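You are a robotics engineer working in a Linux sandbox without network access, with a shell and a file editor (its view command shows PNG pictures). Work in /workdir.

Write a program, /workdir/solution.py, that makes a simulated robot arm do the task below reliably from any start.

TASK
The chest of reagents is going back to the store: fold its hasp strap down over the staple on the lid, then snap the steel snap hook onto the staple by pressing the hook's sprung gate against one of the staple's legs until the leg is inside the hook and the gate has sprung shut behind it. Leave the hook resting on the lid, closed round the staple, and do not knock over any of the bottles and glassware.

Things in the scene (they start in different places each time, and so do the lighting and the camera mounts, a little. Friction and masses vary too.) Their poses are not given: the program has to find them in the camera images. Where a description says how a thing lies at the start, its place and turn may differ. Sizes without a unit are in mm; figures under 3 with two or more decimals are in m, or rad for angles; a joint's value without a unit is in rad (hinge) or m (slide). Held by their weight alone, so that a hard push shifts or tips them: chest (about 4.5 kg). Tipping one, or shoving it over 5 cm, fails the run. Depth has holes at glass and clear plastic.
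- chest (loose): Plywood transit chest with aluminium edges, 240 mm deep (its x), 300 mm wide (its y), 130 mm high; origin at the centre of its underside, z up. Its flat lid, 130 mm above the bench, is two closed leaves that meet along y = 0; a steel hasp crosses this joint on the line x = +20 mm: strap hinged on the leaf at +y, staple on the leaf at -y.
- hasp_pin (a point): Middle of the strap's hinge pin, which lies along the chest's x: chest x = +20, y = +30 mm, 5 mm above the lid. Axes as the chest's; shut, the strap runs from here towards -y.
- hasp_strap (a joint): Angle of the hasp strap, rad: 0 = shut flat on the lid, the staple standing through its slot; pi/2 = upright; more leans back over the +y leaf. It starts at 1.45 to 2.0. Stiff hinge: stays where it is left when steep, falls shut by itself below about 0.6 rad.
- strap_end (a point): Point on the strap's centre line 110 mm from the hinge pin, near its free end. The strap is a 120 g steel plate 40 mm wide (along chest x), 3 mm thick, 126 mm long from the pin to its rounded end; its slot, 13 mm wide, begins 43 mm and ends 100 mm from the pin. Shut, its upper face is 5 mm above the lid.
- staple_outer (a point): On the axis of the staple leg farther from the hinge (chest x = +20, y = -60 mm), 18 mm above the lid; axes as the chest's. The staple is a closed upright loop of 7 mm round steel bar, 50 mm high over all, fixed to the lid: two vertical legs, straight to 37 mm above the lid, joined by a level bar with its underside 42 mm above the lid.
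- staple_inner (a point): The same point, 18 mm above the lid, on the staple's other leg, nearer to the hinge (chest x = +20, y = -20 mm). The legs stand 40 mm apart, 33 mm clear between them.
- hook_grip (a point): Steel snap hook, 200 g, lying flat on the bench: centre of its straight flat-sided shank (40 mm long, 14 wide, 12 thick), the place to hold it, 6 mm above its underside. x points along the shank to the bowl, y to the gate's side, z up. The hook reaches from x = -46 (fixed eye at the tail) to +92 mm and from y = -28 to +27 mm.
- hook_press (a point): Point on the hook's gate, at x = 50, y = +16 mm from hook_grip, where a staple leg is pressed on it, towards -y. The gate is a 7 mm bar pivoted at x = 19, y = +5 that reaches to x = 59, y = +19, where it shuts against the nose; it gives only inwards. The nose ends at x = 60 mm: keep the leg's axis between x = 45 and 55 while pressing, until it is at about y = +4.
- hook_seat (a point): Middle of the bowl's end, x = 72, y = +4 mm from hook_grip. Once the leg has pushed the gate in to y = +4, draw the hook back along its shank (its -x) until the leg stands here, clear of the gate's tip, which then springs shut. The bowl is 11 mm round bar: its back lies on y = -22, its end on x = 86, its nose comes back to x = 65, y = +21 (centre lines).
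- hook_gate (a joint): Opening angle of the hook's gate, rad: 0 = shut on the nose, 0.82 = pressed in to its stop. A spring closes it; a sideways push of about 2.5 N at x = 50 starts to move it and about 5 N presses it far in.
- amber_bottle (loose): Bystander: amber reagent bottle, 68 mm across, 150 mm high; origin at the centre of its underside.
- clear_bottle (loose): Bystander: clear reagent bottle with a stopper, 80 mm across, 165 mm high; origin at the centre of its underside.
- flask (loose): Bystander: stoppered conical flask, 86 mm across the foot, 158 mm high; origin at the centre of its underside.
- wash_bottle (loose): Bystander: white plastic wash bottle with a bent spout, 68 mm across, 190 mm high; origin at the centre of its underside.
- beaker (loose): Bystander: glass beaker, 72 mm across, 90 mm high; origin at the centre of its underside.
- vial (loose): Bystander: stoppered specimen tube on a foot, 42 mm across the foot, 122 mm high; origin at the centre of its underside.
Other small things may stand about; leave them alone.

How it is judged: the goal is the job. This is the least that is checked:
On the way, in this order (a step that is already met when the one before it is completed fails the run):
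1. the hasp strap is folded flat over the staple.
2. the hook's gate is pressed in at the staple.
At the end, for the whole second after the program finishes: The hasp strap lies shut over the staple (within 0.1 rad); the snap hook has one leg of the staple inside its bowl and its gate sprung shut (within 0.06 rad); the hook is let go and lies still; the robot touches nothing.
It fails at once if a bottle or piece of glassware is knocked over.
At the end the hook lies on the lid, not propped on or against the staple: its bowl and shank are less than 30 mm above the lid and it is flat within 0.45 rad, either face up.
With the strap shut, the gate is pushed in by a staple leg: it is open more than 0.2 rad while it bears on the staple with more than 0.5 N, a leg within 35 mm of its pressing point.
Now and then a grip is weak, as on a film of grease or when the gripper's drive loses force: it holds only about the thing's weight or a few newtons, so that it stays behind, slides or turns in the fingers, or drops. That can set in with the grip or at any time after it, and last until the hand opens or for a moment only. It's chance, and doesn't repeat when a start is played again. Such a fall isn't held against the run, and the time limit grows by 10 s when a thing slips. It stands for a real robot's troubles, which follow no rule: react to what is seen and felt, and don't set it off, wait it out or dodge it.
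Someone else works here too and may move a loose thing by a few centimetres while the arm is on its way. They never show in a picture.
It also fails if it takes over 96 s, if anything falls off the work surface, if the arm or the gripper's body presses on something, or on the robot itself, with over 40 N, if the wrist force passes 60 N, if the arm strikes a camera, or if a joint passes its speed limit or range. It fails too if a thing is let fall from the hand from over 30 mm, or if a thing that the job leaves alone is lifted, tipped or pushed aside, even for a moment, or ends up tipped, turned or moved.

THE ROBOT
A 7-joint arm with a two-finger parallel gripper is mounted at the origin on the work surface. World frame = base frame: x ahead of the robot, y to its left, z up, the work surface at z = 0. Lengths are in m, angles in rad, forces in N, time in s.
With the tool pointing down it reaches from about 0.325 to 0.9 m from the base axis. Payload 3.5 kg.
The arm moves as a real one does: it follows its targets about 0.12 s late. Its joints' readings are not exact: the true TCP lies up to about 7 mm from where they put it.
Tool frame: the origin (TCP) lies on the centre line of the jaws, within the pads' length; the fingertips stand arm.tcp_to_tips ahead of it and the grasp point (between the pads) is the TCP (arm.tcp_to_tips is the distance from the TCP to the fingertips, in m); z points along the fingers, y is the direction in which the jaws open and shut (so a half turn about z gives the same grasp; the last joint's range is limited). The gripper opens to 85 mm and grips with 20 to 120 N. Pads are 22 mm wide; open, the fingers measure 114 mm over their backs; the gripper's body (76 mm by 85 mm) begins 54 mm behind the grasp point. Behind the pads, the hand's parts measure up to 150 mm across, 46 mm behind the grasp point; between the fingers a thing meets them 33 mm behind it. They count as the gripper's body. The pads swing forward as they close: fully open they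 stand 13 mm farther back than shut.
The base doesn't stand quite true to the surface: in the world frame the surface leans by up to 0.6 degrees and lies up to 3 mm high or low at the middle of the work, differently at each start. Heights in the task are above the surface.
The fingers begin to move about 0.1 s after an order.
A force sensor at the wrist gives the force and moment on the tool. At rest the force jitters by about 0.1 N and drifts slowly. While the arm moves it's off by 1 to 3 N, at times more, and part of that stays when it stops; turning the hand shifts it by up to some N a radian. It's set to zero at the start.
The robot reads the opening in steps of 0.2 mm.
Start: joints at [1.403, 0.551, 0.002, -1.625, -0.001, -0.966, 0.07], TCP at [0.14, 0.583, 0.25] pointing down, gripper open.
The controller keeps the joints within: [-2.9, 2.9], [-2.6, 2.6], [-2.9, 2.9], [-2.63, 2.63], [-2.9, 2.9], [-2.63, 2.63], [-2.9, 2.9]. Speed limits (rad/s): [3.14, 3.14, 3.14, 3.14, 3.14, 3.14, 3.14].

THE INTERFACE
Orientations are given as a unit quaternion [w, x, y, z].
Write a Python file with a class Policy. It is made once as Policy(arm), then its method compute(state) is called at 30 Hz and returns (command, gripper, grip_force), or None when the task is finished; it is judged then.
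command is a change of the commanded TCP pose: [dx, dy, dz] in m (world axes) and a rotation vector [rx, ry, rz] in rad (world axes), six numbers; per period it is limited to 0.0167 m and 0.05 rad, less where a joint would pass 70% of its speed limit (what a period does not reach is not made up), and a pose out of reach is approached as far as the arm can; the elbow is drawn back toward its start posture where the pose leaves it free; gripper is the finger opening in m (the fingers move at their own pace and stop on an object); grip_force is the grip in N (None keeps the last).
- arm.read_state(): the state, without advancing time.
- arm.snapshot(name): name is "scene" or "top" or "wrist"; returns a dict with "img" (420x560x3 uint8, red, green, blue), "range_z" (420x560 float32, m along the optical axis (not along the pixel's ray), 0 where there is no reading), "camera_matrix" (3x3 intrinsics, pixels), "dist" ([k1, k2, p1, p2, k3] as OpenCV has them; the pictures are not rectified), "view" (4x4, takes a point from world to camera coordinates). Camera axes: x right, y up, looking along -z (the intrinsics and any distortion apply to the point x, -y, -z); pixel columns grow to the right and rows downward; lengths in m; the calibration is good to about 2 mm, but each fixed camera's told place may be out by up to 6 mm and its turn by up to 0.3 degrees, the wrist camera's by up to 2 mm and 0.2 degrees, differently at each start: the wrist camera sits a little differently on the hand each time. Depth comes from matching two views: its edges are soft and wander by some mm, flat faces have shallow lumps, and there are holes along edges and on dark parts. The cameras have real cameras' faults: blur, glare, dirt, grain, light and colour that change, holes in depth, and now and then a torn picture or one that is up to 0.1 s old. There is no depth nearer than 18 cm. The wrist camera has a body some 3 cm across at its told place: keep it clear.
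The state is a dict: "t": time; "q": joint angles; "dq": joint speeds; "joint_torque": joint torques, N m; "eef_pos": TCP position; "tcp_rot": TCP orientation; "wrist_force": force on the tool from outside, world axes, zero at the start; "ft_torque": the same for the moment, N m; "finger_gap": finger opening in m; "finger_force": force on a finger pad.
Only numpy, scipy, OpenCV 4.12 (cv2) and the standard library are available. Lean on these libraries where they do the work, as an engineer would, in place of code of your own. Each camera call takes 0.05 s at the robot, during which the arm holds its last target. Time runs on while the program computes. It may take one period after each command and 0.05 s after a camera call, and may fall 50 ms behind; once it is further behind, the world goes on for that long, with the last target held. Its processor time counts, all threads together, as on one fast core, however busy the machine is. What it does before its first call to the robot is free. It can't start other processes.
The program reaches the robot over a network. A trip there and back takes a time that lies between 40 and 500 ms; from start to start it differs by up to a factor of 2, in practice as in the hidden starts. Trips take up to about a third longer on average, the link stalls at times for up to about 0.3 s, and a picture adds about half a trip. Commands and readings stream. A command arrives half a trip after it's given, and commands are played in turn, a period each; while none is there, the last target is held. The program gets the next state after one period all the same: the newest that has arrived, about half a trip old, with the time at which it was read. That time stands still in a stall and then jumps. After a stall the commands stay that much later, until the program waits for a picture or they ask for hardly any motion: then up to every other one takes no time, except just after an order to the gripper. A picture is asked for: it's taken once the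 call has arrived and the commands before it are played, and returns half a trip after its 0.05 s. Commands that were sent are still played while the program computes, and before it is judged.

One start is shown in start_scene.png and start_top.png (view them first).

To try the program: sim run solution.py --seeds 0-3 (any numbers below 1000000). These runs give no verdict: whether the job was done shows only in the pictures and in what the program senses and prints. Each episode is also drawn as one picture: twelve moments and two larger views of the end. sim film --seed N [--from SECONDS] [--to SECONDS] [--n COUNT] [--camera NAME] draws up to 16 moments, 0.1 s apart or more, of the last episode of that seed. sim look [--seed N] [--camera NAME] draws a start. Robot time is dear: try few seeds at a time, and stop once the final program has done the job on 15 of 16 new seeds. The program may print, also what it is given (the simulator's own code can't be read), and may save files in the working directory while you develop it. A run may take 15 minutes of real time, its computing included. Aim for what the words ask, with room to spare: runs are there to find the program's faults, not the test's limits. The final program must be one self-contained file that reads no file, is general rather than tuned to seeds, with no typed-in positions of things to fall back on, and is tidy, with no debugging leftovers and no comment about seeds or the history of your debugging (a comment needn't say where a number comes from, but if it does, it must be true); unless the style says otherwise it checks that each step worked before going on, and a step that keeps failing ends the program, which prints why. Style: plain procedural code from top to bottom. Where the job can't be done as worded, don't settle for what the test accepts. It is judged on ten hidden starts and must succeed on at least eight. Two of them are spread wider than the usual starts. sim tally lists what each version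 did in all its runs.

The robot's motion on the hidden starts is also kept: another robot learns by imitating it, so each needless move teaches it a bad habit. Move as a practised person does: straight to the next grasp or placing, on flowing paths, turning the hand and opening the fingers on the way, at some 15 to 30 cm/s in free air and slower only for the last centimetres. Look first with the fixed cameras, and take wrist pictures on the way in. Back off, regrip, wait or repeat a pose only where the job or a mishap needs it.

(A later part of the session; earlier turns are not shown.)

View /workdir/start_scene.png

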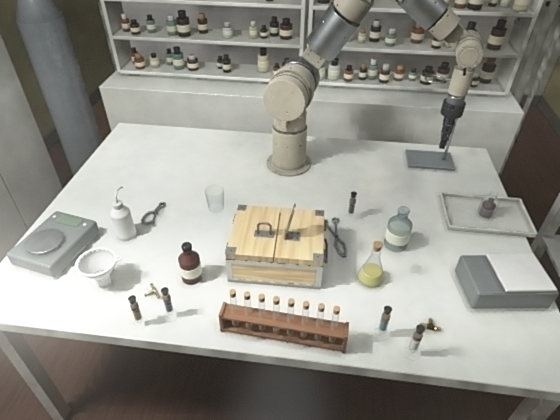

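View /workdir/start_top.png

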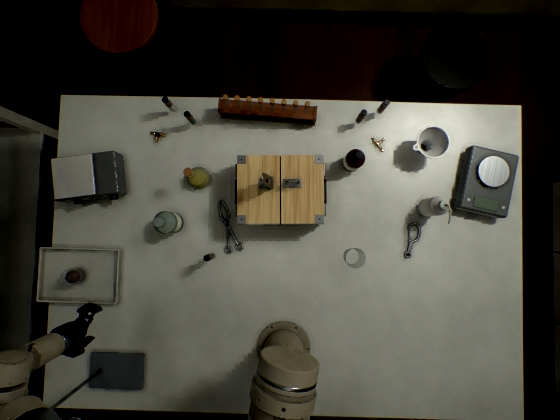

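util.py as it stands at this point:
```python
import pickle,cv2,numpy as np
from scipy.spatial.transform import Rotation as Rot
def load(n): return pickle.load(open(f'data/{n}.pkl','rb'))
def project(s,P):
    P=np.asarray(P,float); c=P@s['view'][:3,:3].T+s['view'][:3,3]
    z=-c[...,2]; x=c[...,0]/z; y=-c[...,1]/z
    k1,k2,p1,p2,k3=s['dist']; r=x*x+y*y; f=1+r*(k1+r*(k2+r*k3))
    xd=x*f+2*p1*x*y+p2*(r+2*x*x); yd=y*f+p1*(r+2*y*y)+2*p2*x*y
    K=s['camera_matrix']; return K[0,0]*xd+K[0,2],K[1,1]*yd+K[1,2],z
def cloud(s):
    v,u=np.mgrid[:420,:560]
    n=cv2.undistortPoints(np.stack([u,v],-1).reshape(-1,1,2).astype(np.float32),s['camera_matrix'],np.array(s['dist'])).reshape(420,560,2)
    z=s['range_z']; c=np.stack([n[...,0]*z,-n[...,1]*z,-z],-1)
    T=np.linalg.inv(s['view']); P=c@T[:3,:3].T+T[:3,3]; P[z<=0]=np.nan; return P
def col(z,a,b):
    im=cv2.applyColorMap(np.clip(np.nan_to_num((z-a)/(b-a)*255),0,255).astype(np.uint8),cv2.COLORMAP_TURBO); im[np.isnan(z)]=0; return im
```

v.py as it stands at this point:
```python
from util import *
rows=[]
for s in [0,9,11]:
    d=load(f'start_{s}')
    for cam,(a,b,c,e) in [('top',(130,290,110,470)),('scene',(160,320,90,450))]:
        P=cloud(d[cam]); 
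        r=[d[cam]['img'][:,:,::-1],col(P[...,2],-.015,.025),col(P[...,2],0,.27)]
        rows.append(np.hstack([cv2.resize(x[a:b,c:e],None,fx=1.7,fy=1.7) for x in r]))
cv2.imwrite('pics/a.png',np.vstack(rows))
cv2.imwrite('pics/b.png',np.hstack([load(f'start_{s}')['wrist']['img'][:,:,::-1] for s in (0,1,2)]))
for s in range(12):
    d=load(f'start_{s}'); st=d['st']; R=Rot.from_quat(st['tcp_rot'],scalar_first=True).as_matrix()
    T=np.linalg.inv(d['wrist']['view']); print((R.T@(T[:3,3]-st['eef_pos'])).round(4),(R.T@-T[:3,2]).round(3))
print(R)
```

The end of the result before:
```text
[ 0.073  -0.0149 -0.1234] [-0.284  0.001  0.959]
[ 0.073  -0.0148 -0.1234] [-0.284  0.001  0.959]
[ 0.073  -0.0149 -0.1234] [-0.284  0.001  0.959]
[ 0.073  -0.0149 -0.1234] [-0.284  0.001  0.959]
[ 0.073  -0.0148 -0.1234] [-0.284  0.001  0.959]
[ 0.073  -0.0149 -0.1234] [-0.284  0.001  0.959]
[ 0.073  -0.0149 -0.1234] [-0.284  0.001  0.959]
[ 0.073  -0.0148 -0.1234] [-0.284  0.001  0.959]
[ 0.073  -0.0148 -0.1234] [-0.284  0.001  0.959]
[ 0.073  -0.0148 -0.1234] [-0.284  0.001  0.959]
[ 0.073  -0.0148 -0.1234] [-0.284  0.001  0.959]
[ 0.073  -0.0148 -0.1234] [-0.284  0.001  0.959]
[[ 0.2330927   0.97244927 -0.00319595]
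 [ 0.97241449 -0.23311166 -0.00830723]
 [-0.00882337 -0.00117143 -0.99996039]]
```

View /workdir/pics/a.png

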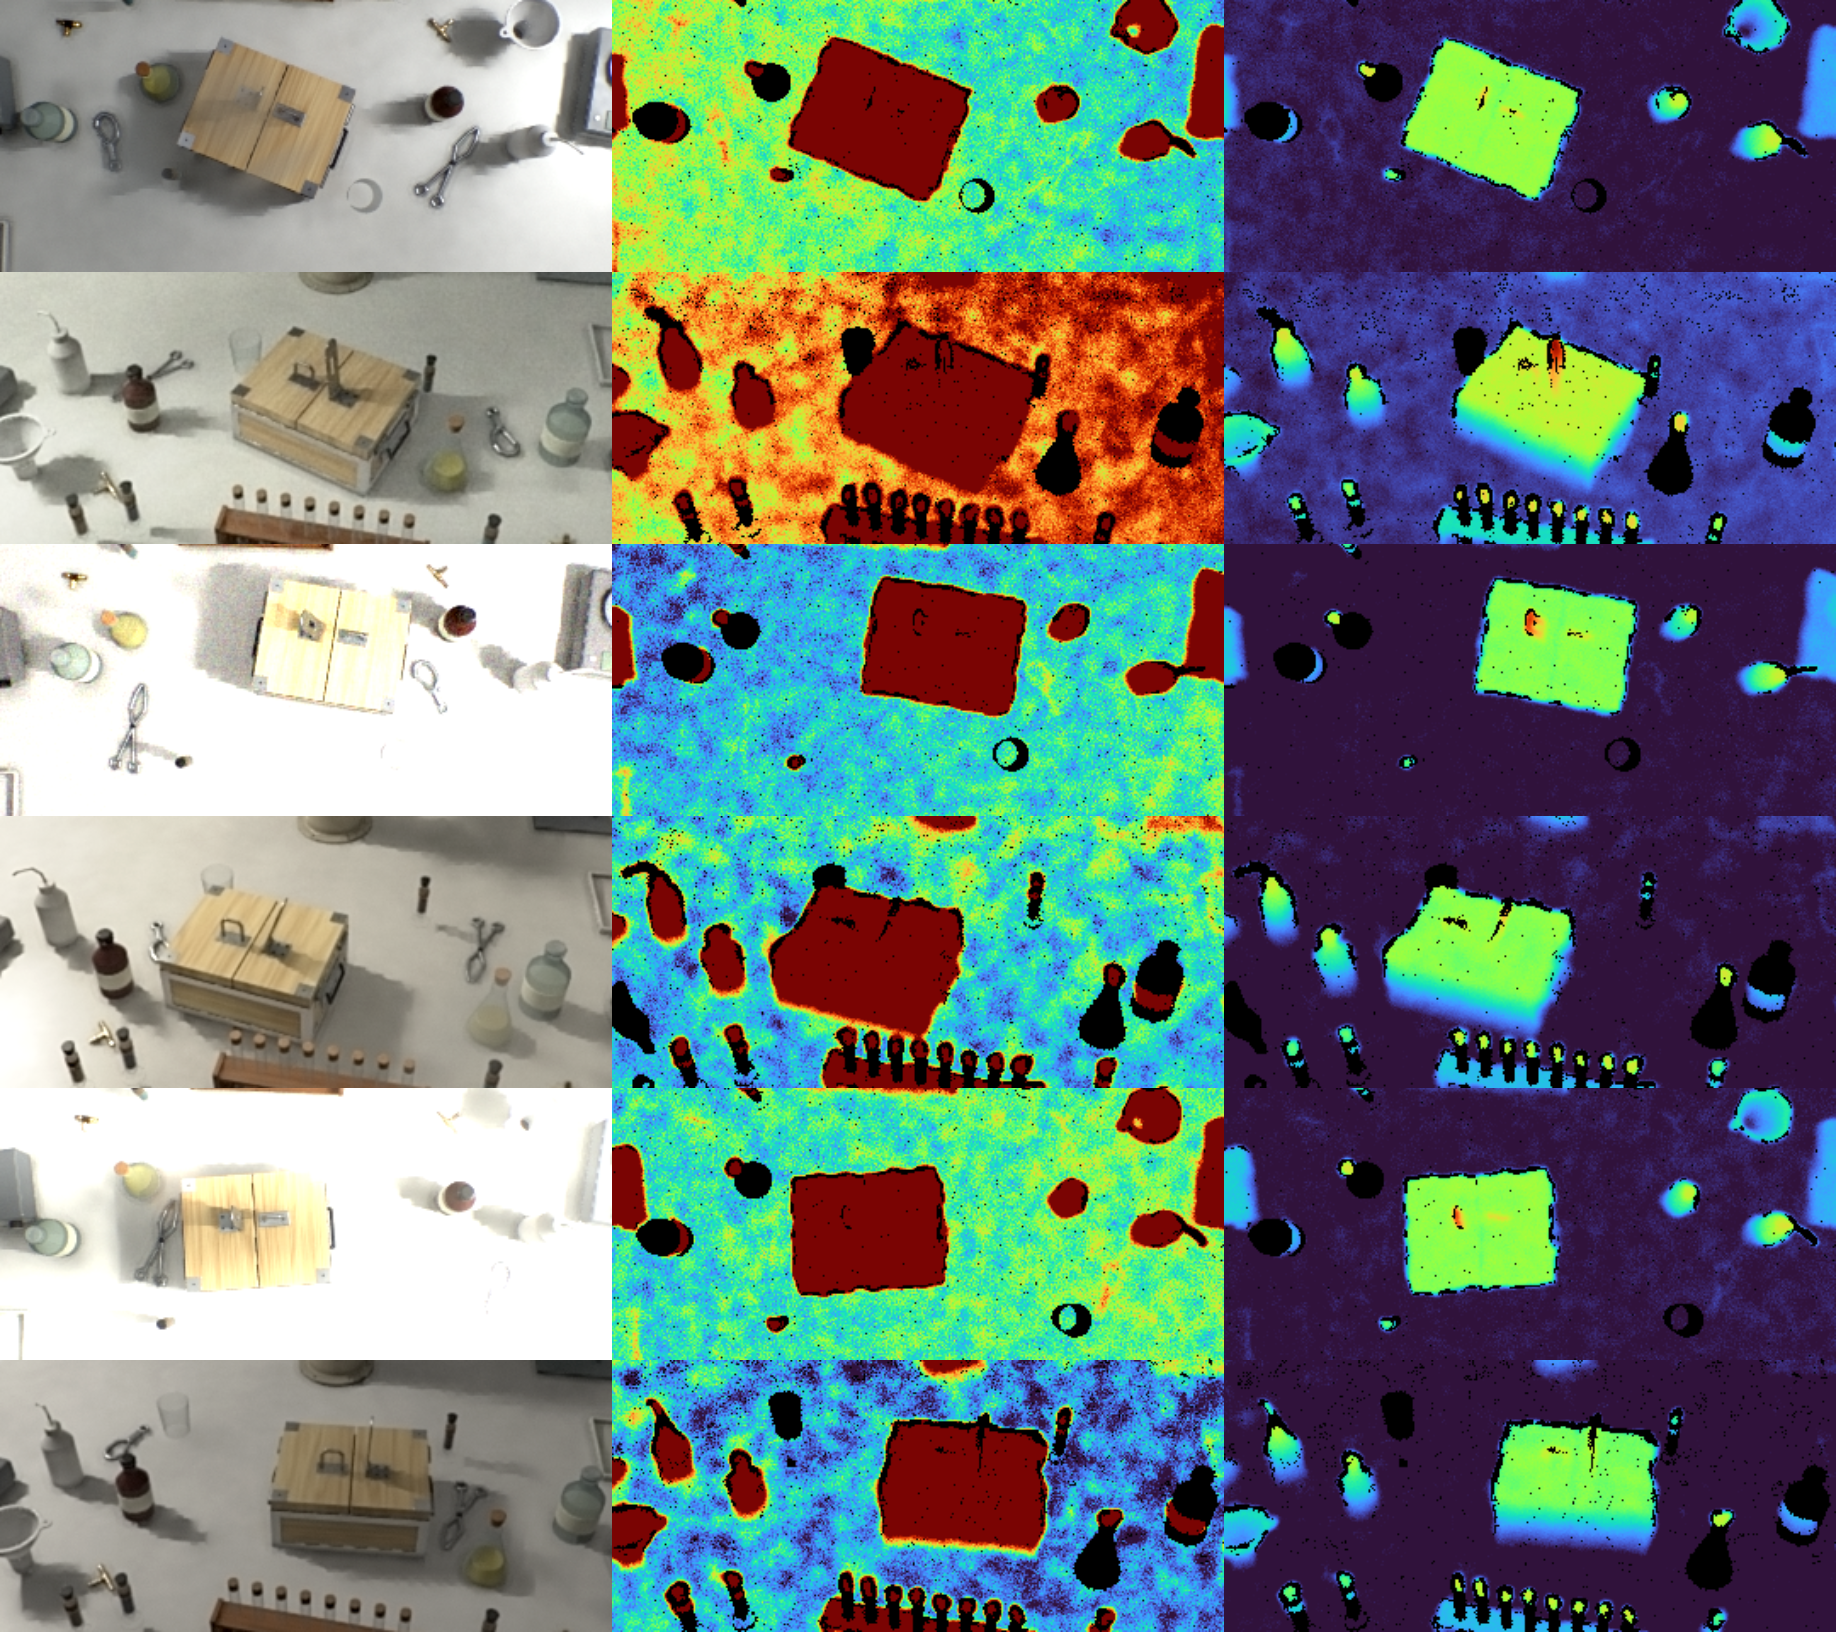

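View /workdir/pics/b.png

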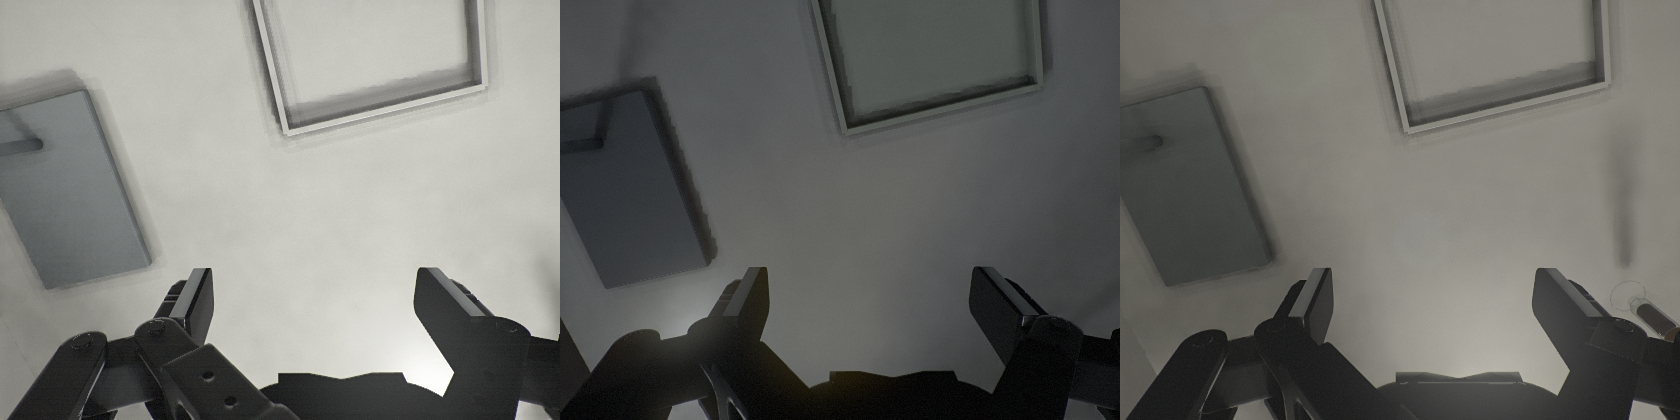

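```bash
cd /workdir; cat > p0.py <<'E'
import cv2, numpy as np, pickle, time
from scipy.spatial.transform import Rotation as Rot
E
sed -n '/^def project/,/^def col/p' util.py | head -n -1 >> p0.py
cat >> p0.py <<'E'
def rot2(a): return np.array([[np.cos(a),-np.sin(a)],[np.sin(a),np.cos(a)]])
def bench(s):
    P=cloud(s); Q=P[::4,::4].reshape(-1,3); Q=Q[(abs(Q[:,2])<.04)&(Q[:,0]>.2)&(Q[:,0]<.85)&(abs(Q[:,1])<.65)]
    A=np.c_[Q[:,:2],np.ones(len(Q))]; k=np.ones(len(Q),bool)
    for _ in range(3):
        c=np.linalg.lstsq(A[k],Q[k,2],rcond=None)[0]; k=abs(A@c-Q[:,2])<.008
    eye=np.linalg.inv(s['view'])[:3,3]
    sc=eye[2]/(eye[2]-(P[...,:2]@c[:2]+c[2]))
    return eye+(P-eye)*sc[...,None]
def chest(P):
    m=(abs(P[...,2]-.13)<.02).astype(np.uint8)
    m2=cv2.morphologyEx(cv2.morphologyEx(m,cv2.MORPH_CLOSE,np.ones((3,3))),cv2.MORPH_OPEN,np.ones((7,7)))
    n,l,st,_=cv2.connectedComponentsWithStats(m2); i=1+np.argmax(st[1:,4])
    pts=P[(l==i)&(m>0)]
    (x,y),(w,h),a=cv2.minAreaRect(pts[:,:2].astype(np.float32)); a=np.radians(a)+(np.pi/2 if w>h else 0)
    return np.array([x,y,(a+np.pi/2)%np.pi-np.pi/2]),(w,h)
arc=[(64.5+21.5*np.cos(a),-.5+21.5*np.sin(a)) for a in np.linspace(-np.pi/2,np.pi/2,9)]
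BARS=[([(-14,0),(14,0)],14),([(20,-3),(48,-22)]+arc,11),([(19,5),(59,19)],7),([(-33+10*np.cos(a),10*np.sin(a)) for a in np.linspace(0,2*np.pi,13)],6)]
C=.003
def tmpl(a):
    im=np.zeros((57*3,57*3),np.uint8)
    for p,w in BARS:
        q=(np.array(p)-[23,0])@rot2(a).T+85
        cv2.polylines(im,[np.round(q*16).astype(np.int32)],False,255,w,cv2.LINE_AA,4)
    return cv2.GaussianBlur(cv2.resize(im,(57,57),interpolation=cv2.INTER_AREA).astype(np.float32)/255,(0,0),.7)
YAWS=np.radians(np.arange(-180,180,10)); T=[tmpl(a) for a in YAWS]
gx,gy=np.meshgrid(np.arange(.15,.9,C),np.arange(-.72,.72,C)); G=np.stack([gx,gy,gx*0+.006],-1)
def feat(s,P):
    u,v,_=project(s,G); u=u.astype(np.float32); v=v.astype(np.float32)
    g=cv2.remap(s['img'].astype(np.float32).mean(2),u,v,cv2.INTER_LINEAR); g=np.log(cv2.GaussianBlur(g,(0,0),.7)+10)
    d=cv2.morphologyEx(g,cv2.MORPH_BLACKHAT,cv2.getStructuringElement(cv2.MORPH_ELLIPSE,(9,9)))
    h=cv2.remap(cv2.medianBlur(np.nan_to_num(P[...,2]).astype(np.float32),3),u,v,cv2.INTER_LINEAR)
    d=np.sqrt(np.minimum(d,.6)+.02); d[abs(h)>.03]=np.median(d)
    return d+np.random.default_rng(0).normal(0,.02,d.shape).astype(np.float32)
def hook(snaps,Ps):
    F=[feat(s,P) for s,P in zip(snaps,Ps)]
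    S=[np.array([cv2.matchTemplate(f,t,cv2.TM_CCOEFF_NORMED) for t in T]) for f in F]
    tot=np.maximum(S[0],0)**2+np.array([cv2.dilate(np.maximum(x,0),np.ones((13,13))) for x in S[1]])**2
    k,i,j=np.unravel_index(tot.argmax(),tot.shape)
    p=G[i+28,j+28,:2]-rot2(YAWS[k])@[.023,0]
    t2=tot.max(0); t2[max(i-20,0):i+20,max(j-20,0):j+20]=0
    return np.r_[p,YAWS[k]],(tot.max(),S[0][k,i,j],t2.max()),F
E
cat > v.py <<'E'
from util import *
from p0 import *
cv2.setNumThreads(1)
ims=[]
for s in range(12):
    d=load(f'start_{s}'); t=time.process_time(); sn=[d['top'],d['scene']]; Ps=[bench(x) for x in sn]
    c,wh=chest(Ps[0]); t1=time.process_time(); h,sc,F=hook(sn,Ps)
    print(s,c.round(3),np.round(wh,3),h.round(3),np.round(sc,2),'rel',(rot2(-c[2])@(h[:2]-c[:2])).round(3),round(t1-t,2),round(time.process_time()-t1,2))
    ims.append(np.hstack([np.clip(f.T[::-1,::-1]*300,0,255) for f in F]))
cv2.imwrite('pics/a.png',np.hstack([np.vstack(ims[:6]),np.vstack(ims[6:])]))
E
OMP_NUM_THREADS=1 python3 v.py
```

View /workdir/pics/a.png

```text
0 [ 0.571  0.049 -0.396] [0.311 0.237] [ 0.465 -0.348  2.443] [0.82 0.71 0.73] rel [ 0.054 -0.407] 0.06 0.14
1 [ 0.529 -0.056 -0.128] [0.297 0.235] [ 0.571  0.28  -0.175] [1.18 0.83 0.77] rel [-0.001  0.339] 0.05 0.12
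2 [ 0.564  0.004 -0.196] [0.307 0.238] [ 0.499  0.438 -0.524] [1.   0.67 0.76] rel [-0.148  0.412] 0.05 0.12
3 [ 0.501  0.014 -0.179] [0.303 0.237] [ 0.437 -0.375 -3.142] [0.92 0.69 0.9 ] rel [ 0.006 -0.395] 0.05 0.11
4 [ 0.551  0.003 -0.372] [0.305 0.236] [ 0.524  0.347 -0.349] [1.21 0.69 0.64] rel [-0.15  0.31] 0.05 0.11
5 [0.54 0.14 0.37] [0.237 0.304] [ 0.412 -0.417 -0.524] [1.49 0.89 0.85] rel [-0.321 -0.474] 0.05 0.11
6 [ 0.456 -0.001  0.325] [0.235 0.307] [ 0.496 -0.275 -0.175] [1.05 0.83 0.67] rel [-0.049 -0.273] 0.05 0.11
7 [ 0.448  0.013 -0.575] [0.301 0.237] [0.559 0.262 0.524] [0.98 0.77 0.95] rel [-0.042  0.269] 0.05 0.11
8 [ 0.588  0.104 -0.084] [0.301 0.238] [ 0.592 -0.257 -0.175] [1.05 0.81 0.79] rel [ 0.035 -0.359] 0.05 0.11
9 [ 0.612 -0.079 -0.196] [0.305 0.236] [ 0.503 -0.314  0.349] [0.94 0.77 0.89] rel [-0.06  -0.252] 0.05 0.11
10 [ 0.631  0.008 -0.135] [0.304 0.239] [0.494 0.388 0.349] [1.24 0.84 0.87] rel [-0.186  0.358] 0.05 0.12
11 [0.513 0.097 0.054] [0.237 0.302] [ 0.497  0.323 -0.349] [0.73 0.64 0.69] rel [-0.003  0.227] 0.05 0.12
[ WARN:0@2.148] global loadsave.cpp:1063 imwrite_ Unsupported depth image for selected encoder is fallbacked to CV_8U.
```

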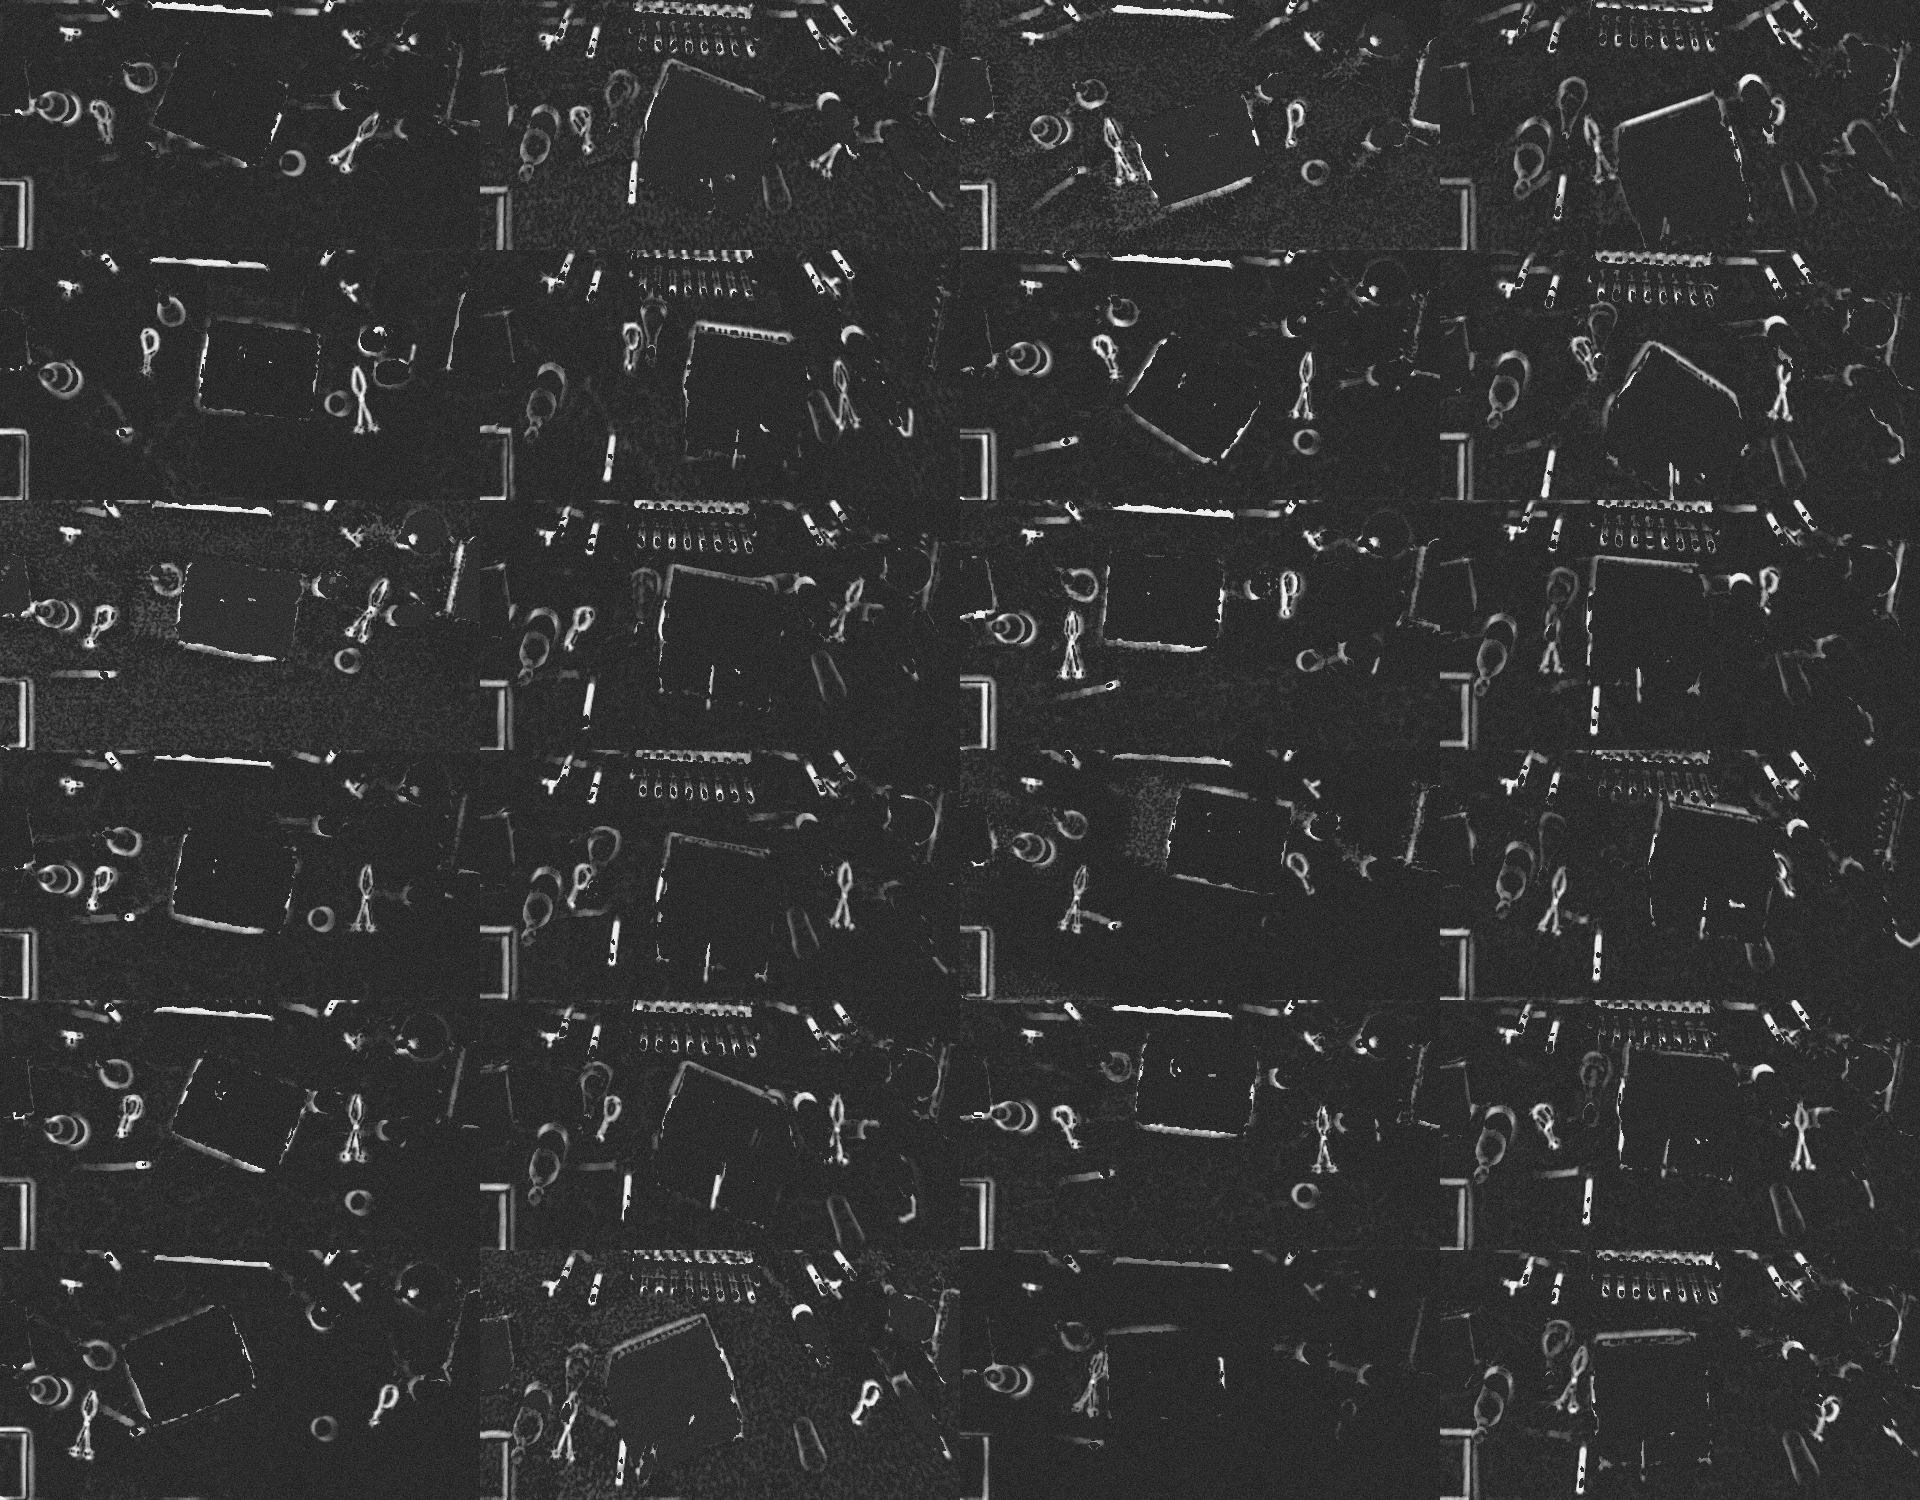

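```bash
cd /workdir; cp p0.py ex.py; cat >> ex.py <<'E'
from scipy.ndimage import gaussian_filter1d
from types import SimpleNamespace
DT=1/30
def down(yaw): return Rot.from_euler('xz',[np.pi,yaw])
def step(r,pos,rot):
    cmd=np.r_[pos-r.pos,(rot*r.rot.inv()).as_rotvec()]; r.pos,r.rot=pos,rot
    yield cmd,r.gap,r.force
    r.log.append(np.r_[r.state['t'],r.pos,r.state['eef_pos'],r.state['wrist_force'],r.state['ft_torque'],r.state['finger_gap'],r.state['finger_force'],r.state['q']])
def hold(r,t):
    for _ in range(round(t/DT)): yield from step(r,r.pos,r.rot)
def move(r,p,yaw,v=.25):
    p0,r0=r.pos,r.rot; p=np.array(p); w=(down(yaw)*r0.inv()).as_rotvec(); L=np.linalg.norm(p-p0)
    n=int(max(1.5*L/v,1.5*np.linalg.norm(w)/1.,np.sqrt(6*L/1.))/DT)+1
    for i in range(1,n+1):
        s=i/n; s=s*s*(3-2*s); yield from step(r,p0+(p-p0)*s,Rot.from_rotvec(w*s)*r0)
def at(c,x,y,z): return np.r_[c[:2]+rot2(c[2])@[x,y],z]
def script(r):
    D={}
    def snap(k):
        yield from hold(r,.3); D[k]=r.arm.snapshot('wrist'); D[k]['st']=r.arm.read_state(); D[k]['cmd']=r.pos
    sn=[r.arm.snapshot(n) for n in('top','scene')]; Ps=[bench(x) for x in sn]
    c,_=chest(Ps[0]); h,_,_=hook(sn,Ps); D['c']=c; D['h']=h
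    r.gap=0
    yield from move(r,at(c,.0,.12,.30),c[2]); yield from snap('a0')
    yield from move(r,at(c,.02,.11,.149+.105),c[2]); yield from snap('a1')
    for th in np.linspace(1.4,.5,8):
        yield from move(r,at(c,.02,.03-.105*np.cos(th)+.008,.149+.006+.105*np.sin(th)),c[2],.1)
    yield from snap('a2')
    yield from move(r,at(c,-.02,-.03,.28),c[2]); yield from snap('a3')
    yield from move(r,at(c,-.03,-.10,.20),c[2]); yield from snap('a4')
    yield from move(r,at(c,-.03,-.10,.27),c[2])
    r.gap=.045
    yield from move(r,at(h,0,0,.27),h[2]); yield from snap('h0')
    yield from move(r,at(h,0,0,.14),h[2]); yield from snap('h1')
    yield from move(r,at(h,0,0,.08),h[2]); yield from snap('h2')
    yield from move(r,at(h,-.04,0,.05),h[2]); yield from snap('h3')
    D['log']=np.array(r.log); pickle.dump(D,open('data/ex.pkl','wb'))
class Policy:
    def __init__(s,arm):
        st=arm.read_state()
        s.r=SimpleNamespace(arm=arm,pos=st['eef_pos'],rot=Rot.from_quat(st['tcp_rot'],scalar_first=True),gap=.085,force=40,log=[]); s.g=script(s.r)
    def compute(s,st):
        s.r.state=st; return next(s.g,None)
E
for s in 1 4; do sim run ex.py --seeds $s; mv data/ex.pkl data/ex_$s.pkl; done
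cat > v.py <<'E'
from util import *
for s,o in ((1,'a'),(4,'b')):
    d=load(f'ex_{s}'); ims=[d[k]['img'][:,:,::-1] for k in 'a0 a1 a2 a3 a4 h0 h1 h2 h3'.split()]+[col(cloud(d['a0'])[...,2],.1,.27),col(cloud(d['a3'])[...,2],.12,.16),col(cloud(d['h1'])[...,2],-.01,.02)]
    cv2.imwrite(f'pics/{o}.png',np.vstack([np.hstack(ims[i:i+3]) for i in range(0,12,3)]))
E
python3 v.py
```

View /workdir/pics/a.png

View /workdir/pics/b.png

```text
seed 1: ran (22.62 s, 0.21 s of it while the program computed)
  peaks (forces smoothed over 0.04 s; joint_speed as a share of its limit): {'wrist_N': 3.46, 'joint_speed': 0.16}
seed 1 drawn, picture: /workdir/pics/film_13_1.png
1 run
seed 4: ran (21.47 s, 0.16 s of it while the program computed)
  peaks (forces smoothed over 0.04 s; joint_speed as a share of its limit): {'wrist_N': 2.49, 'joint_speed': 0.15}
seed 4 drawn, picture: /workdir/pics/film_14_4.png
1 run
```

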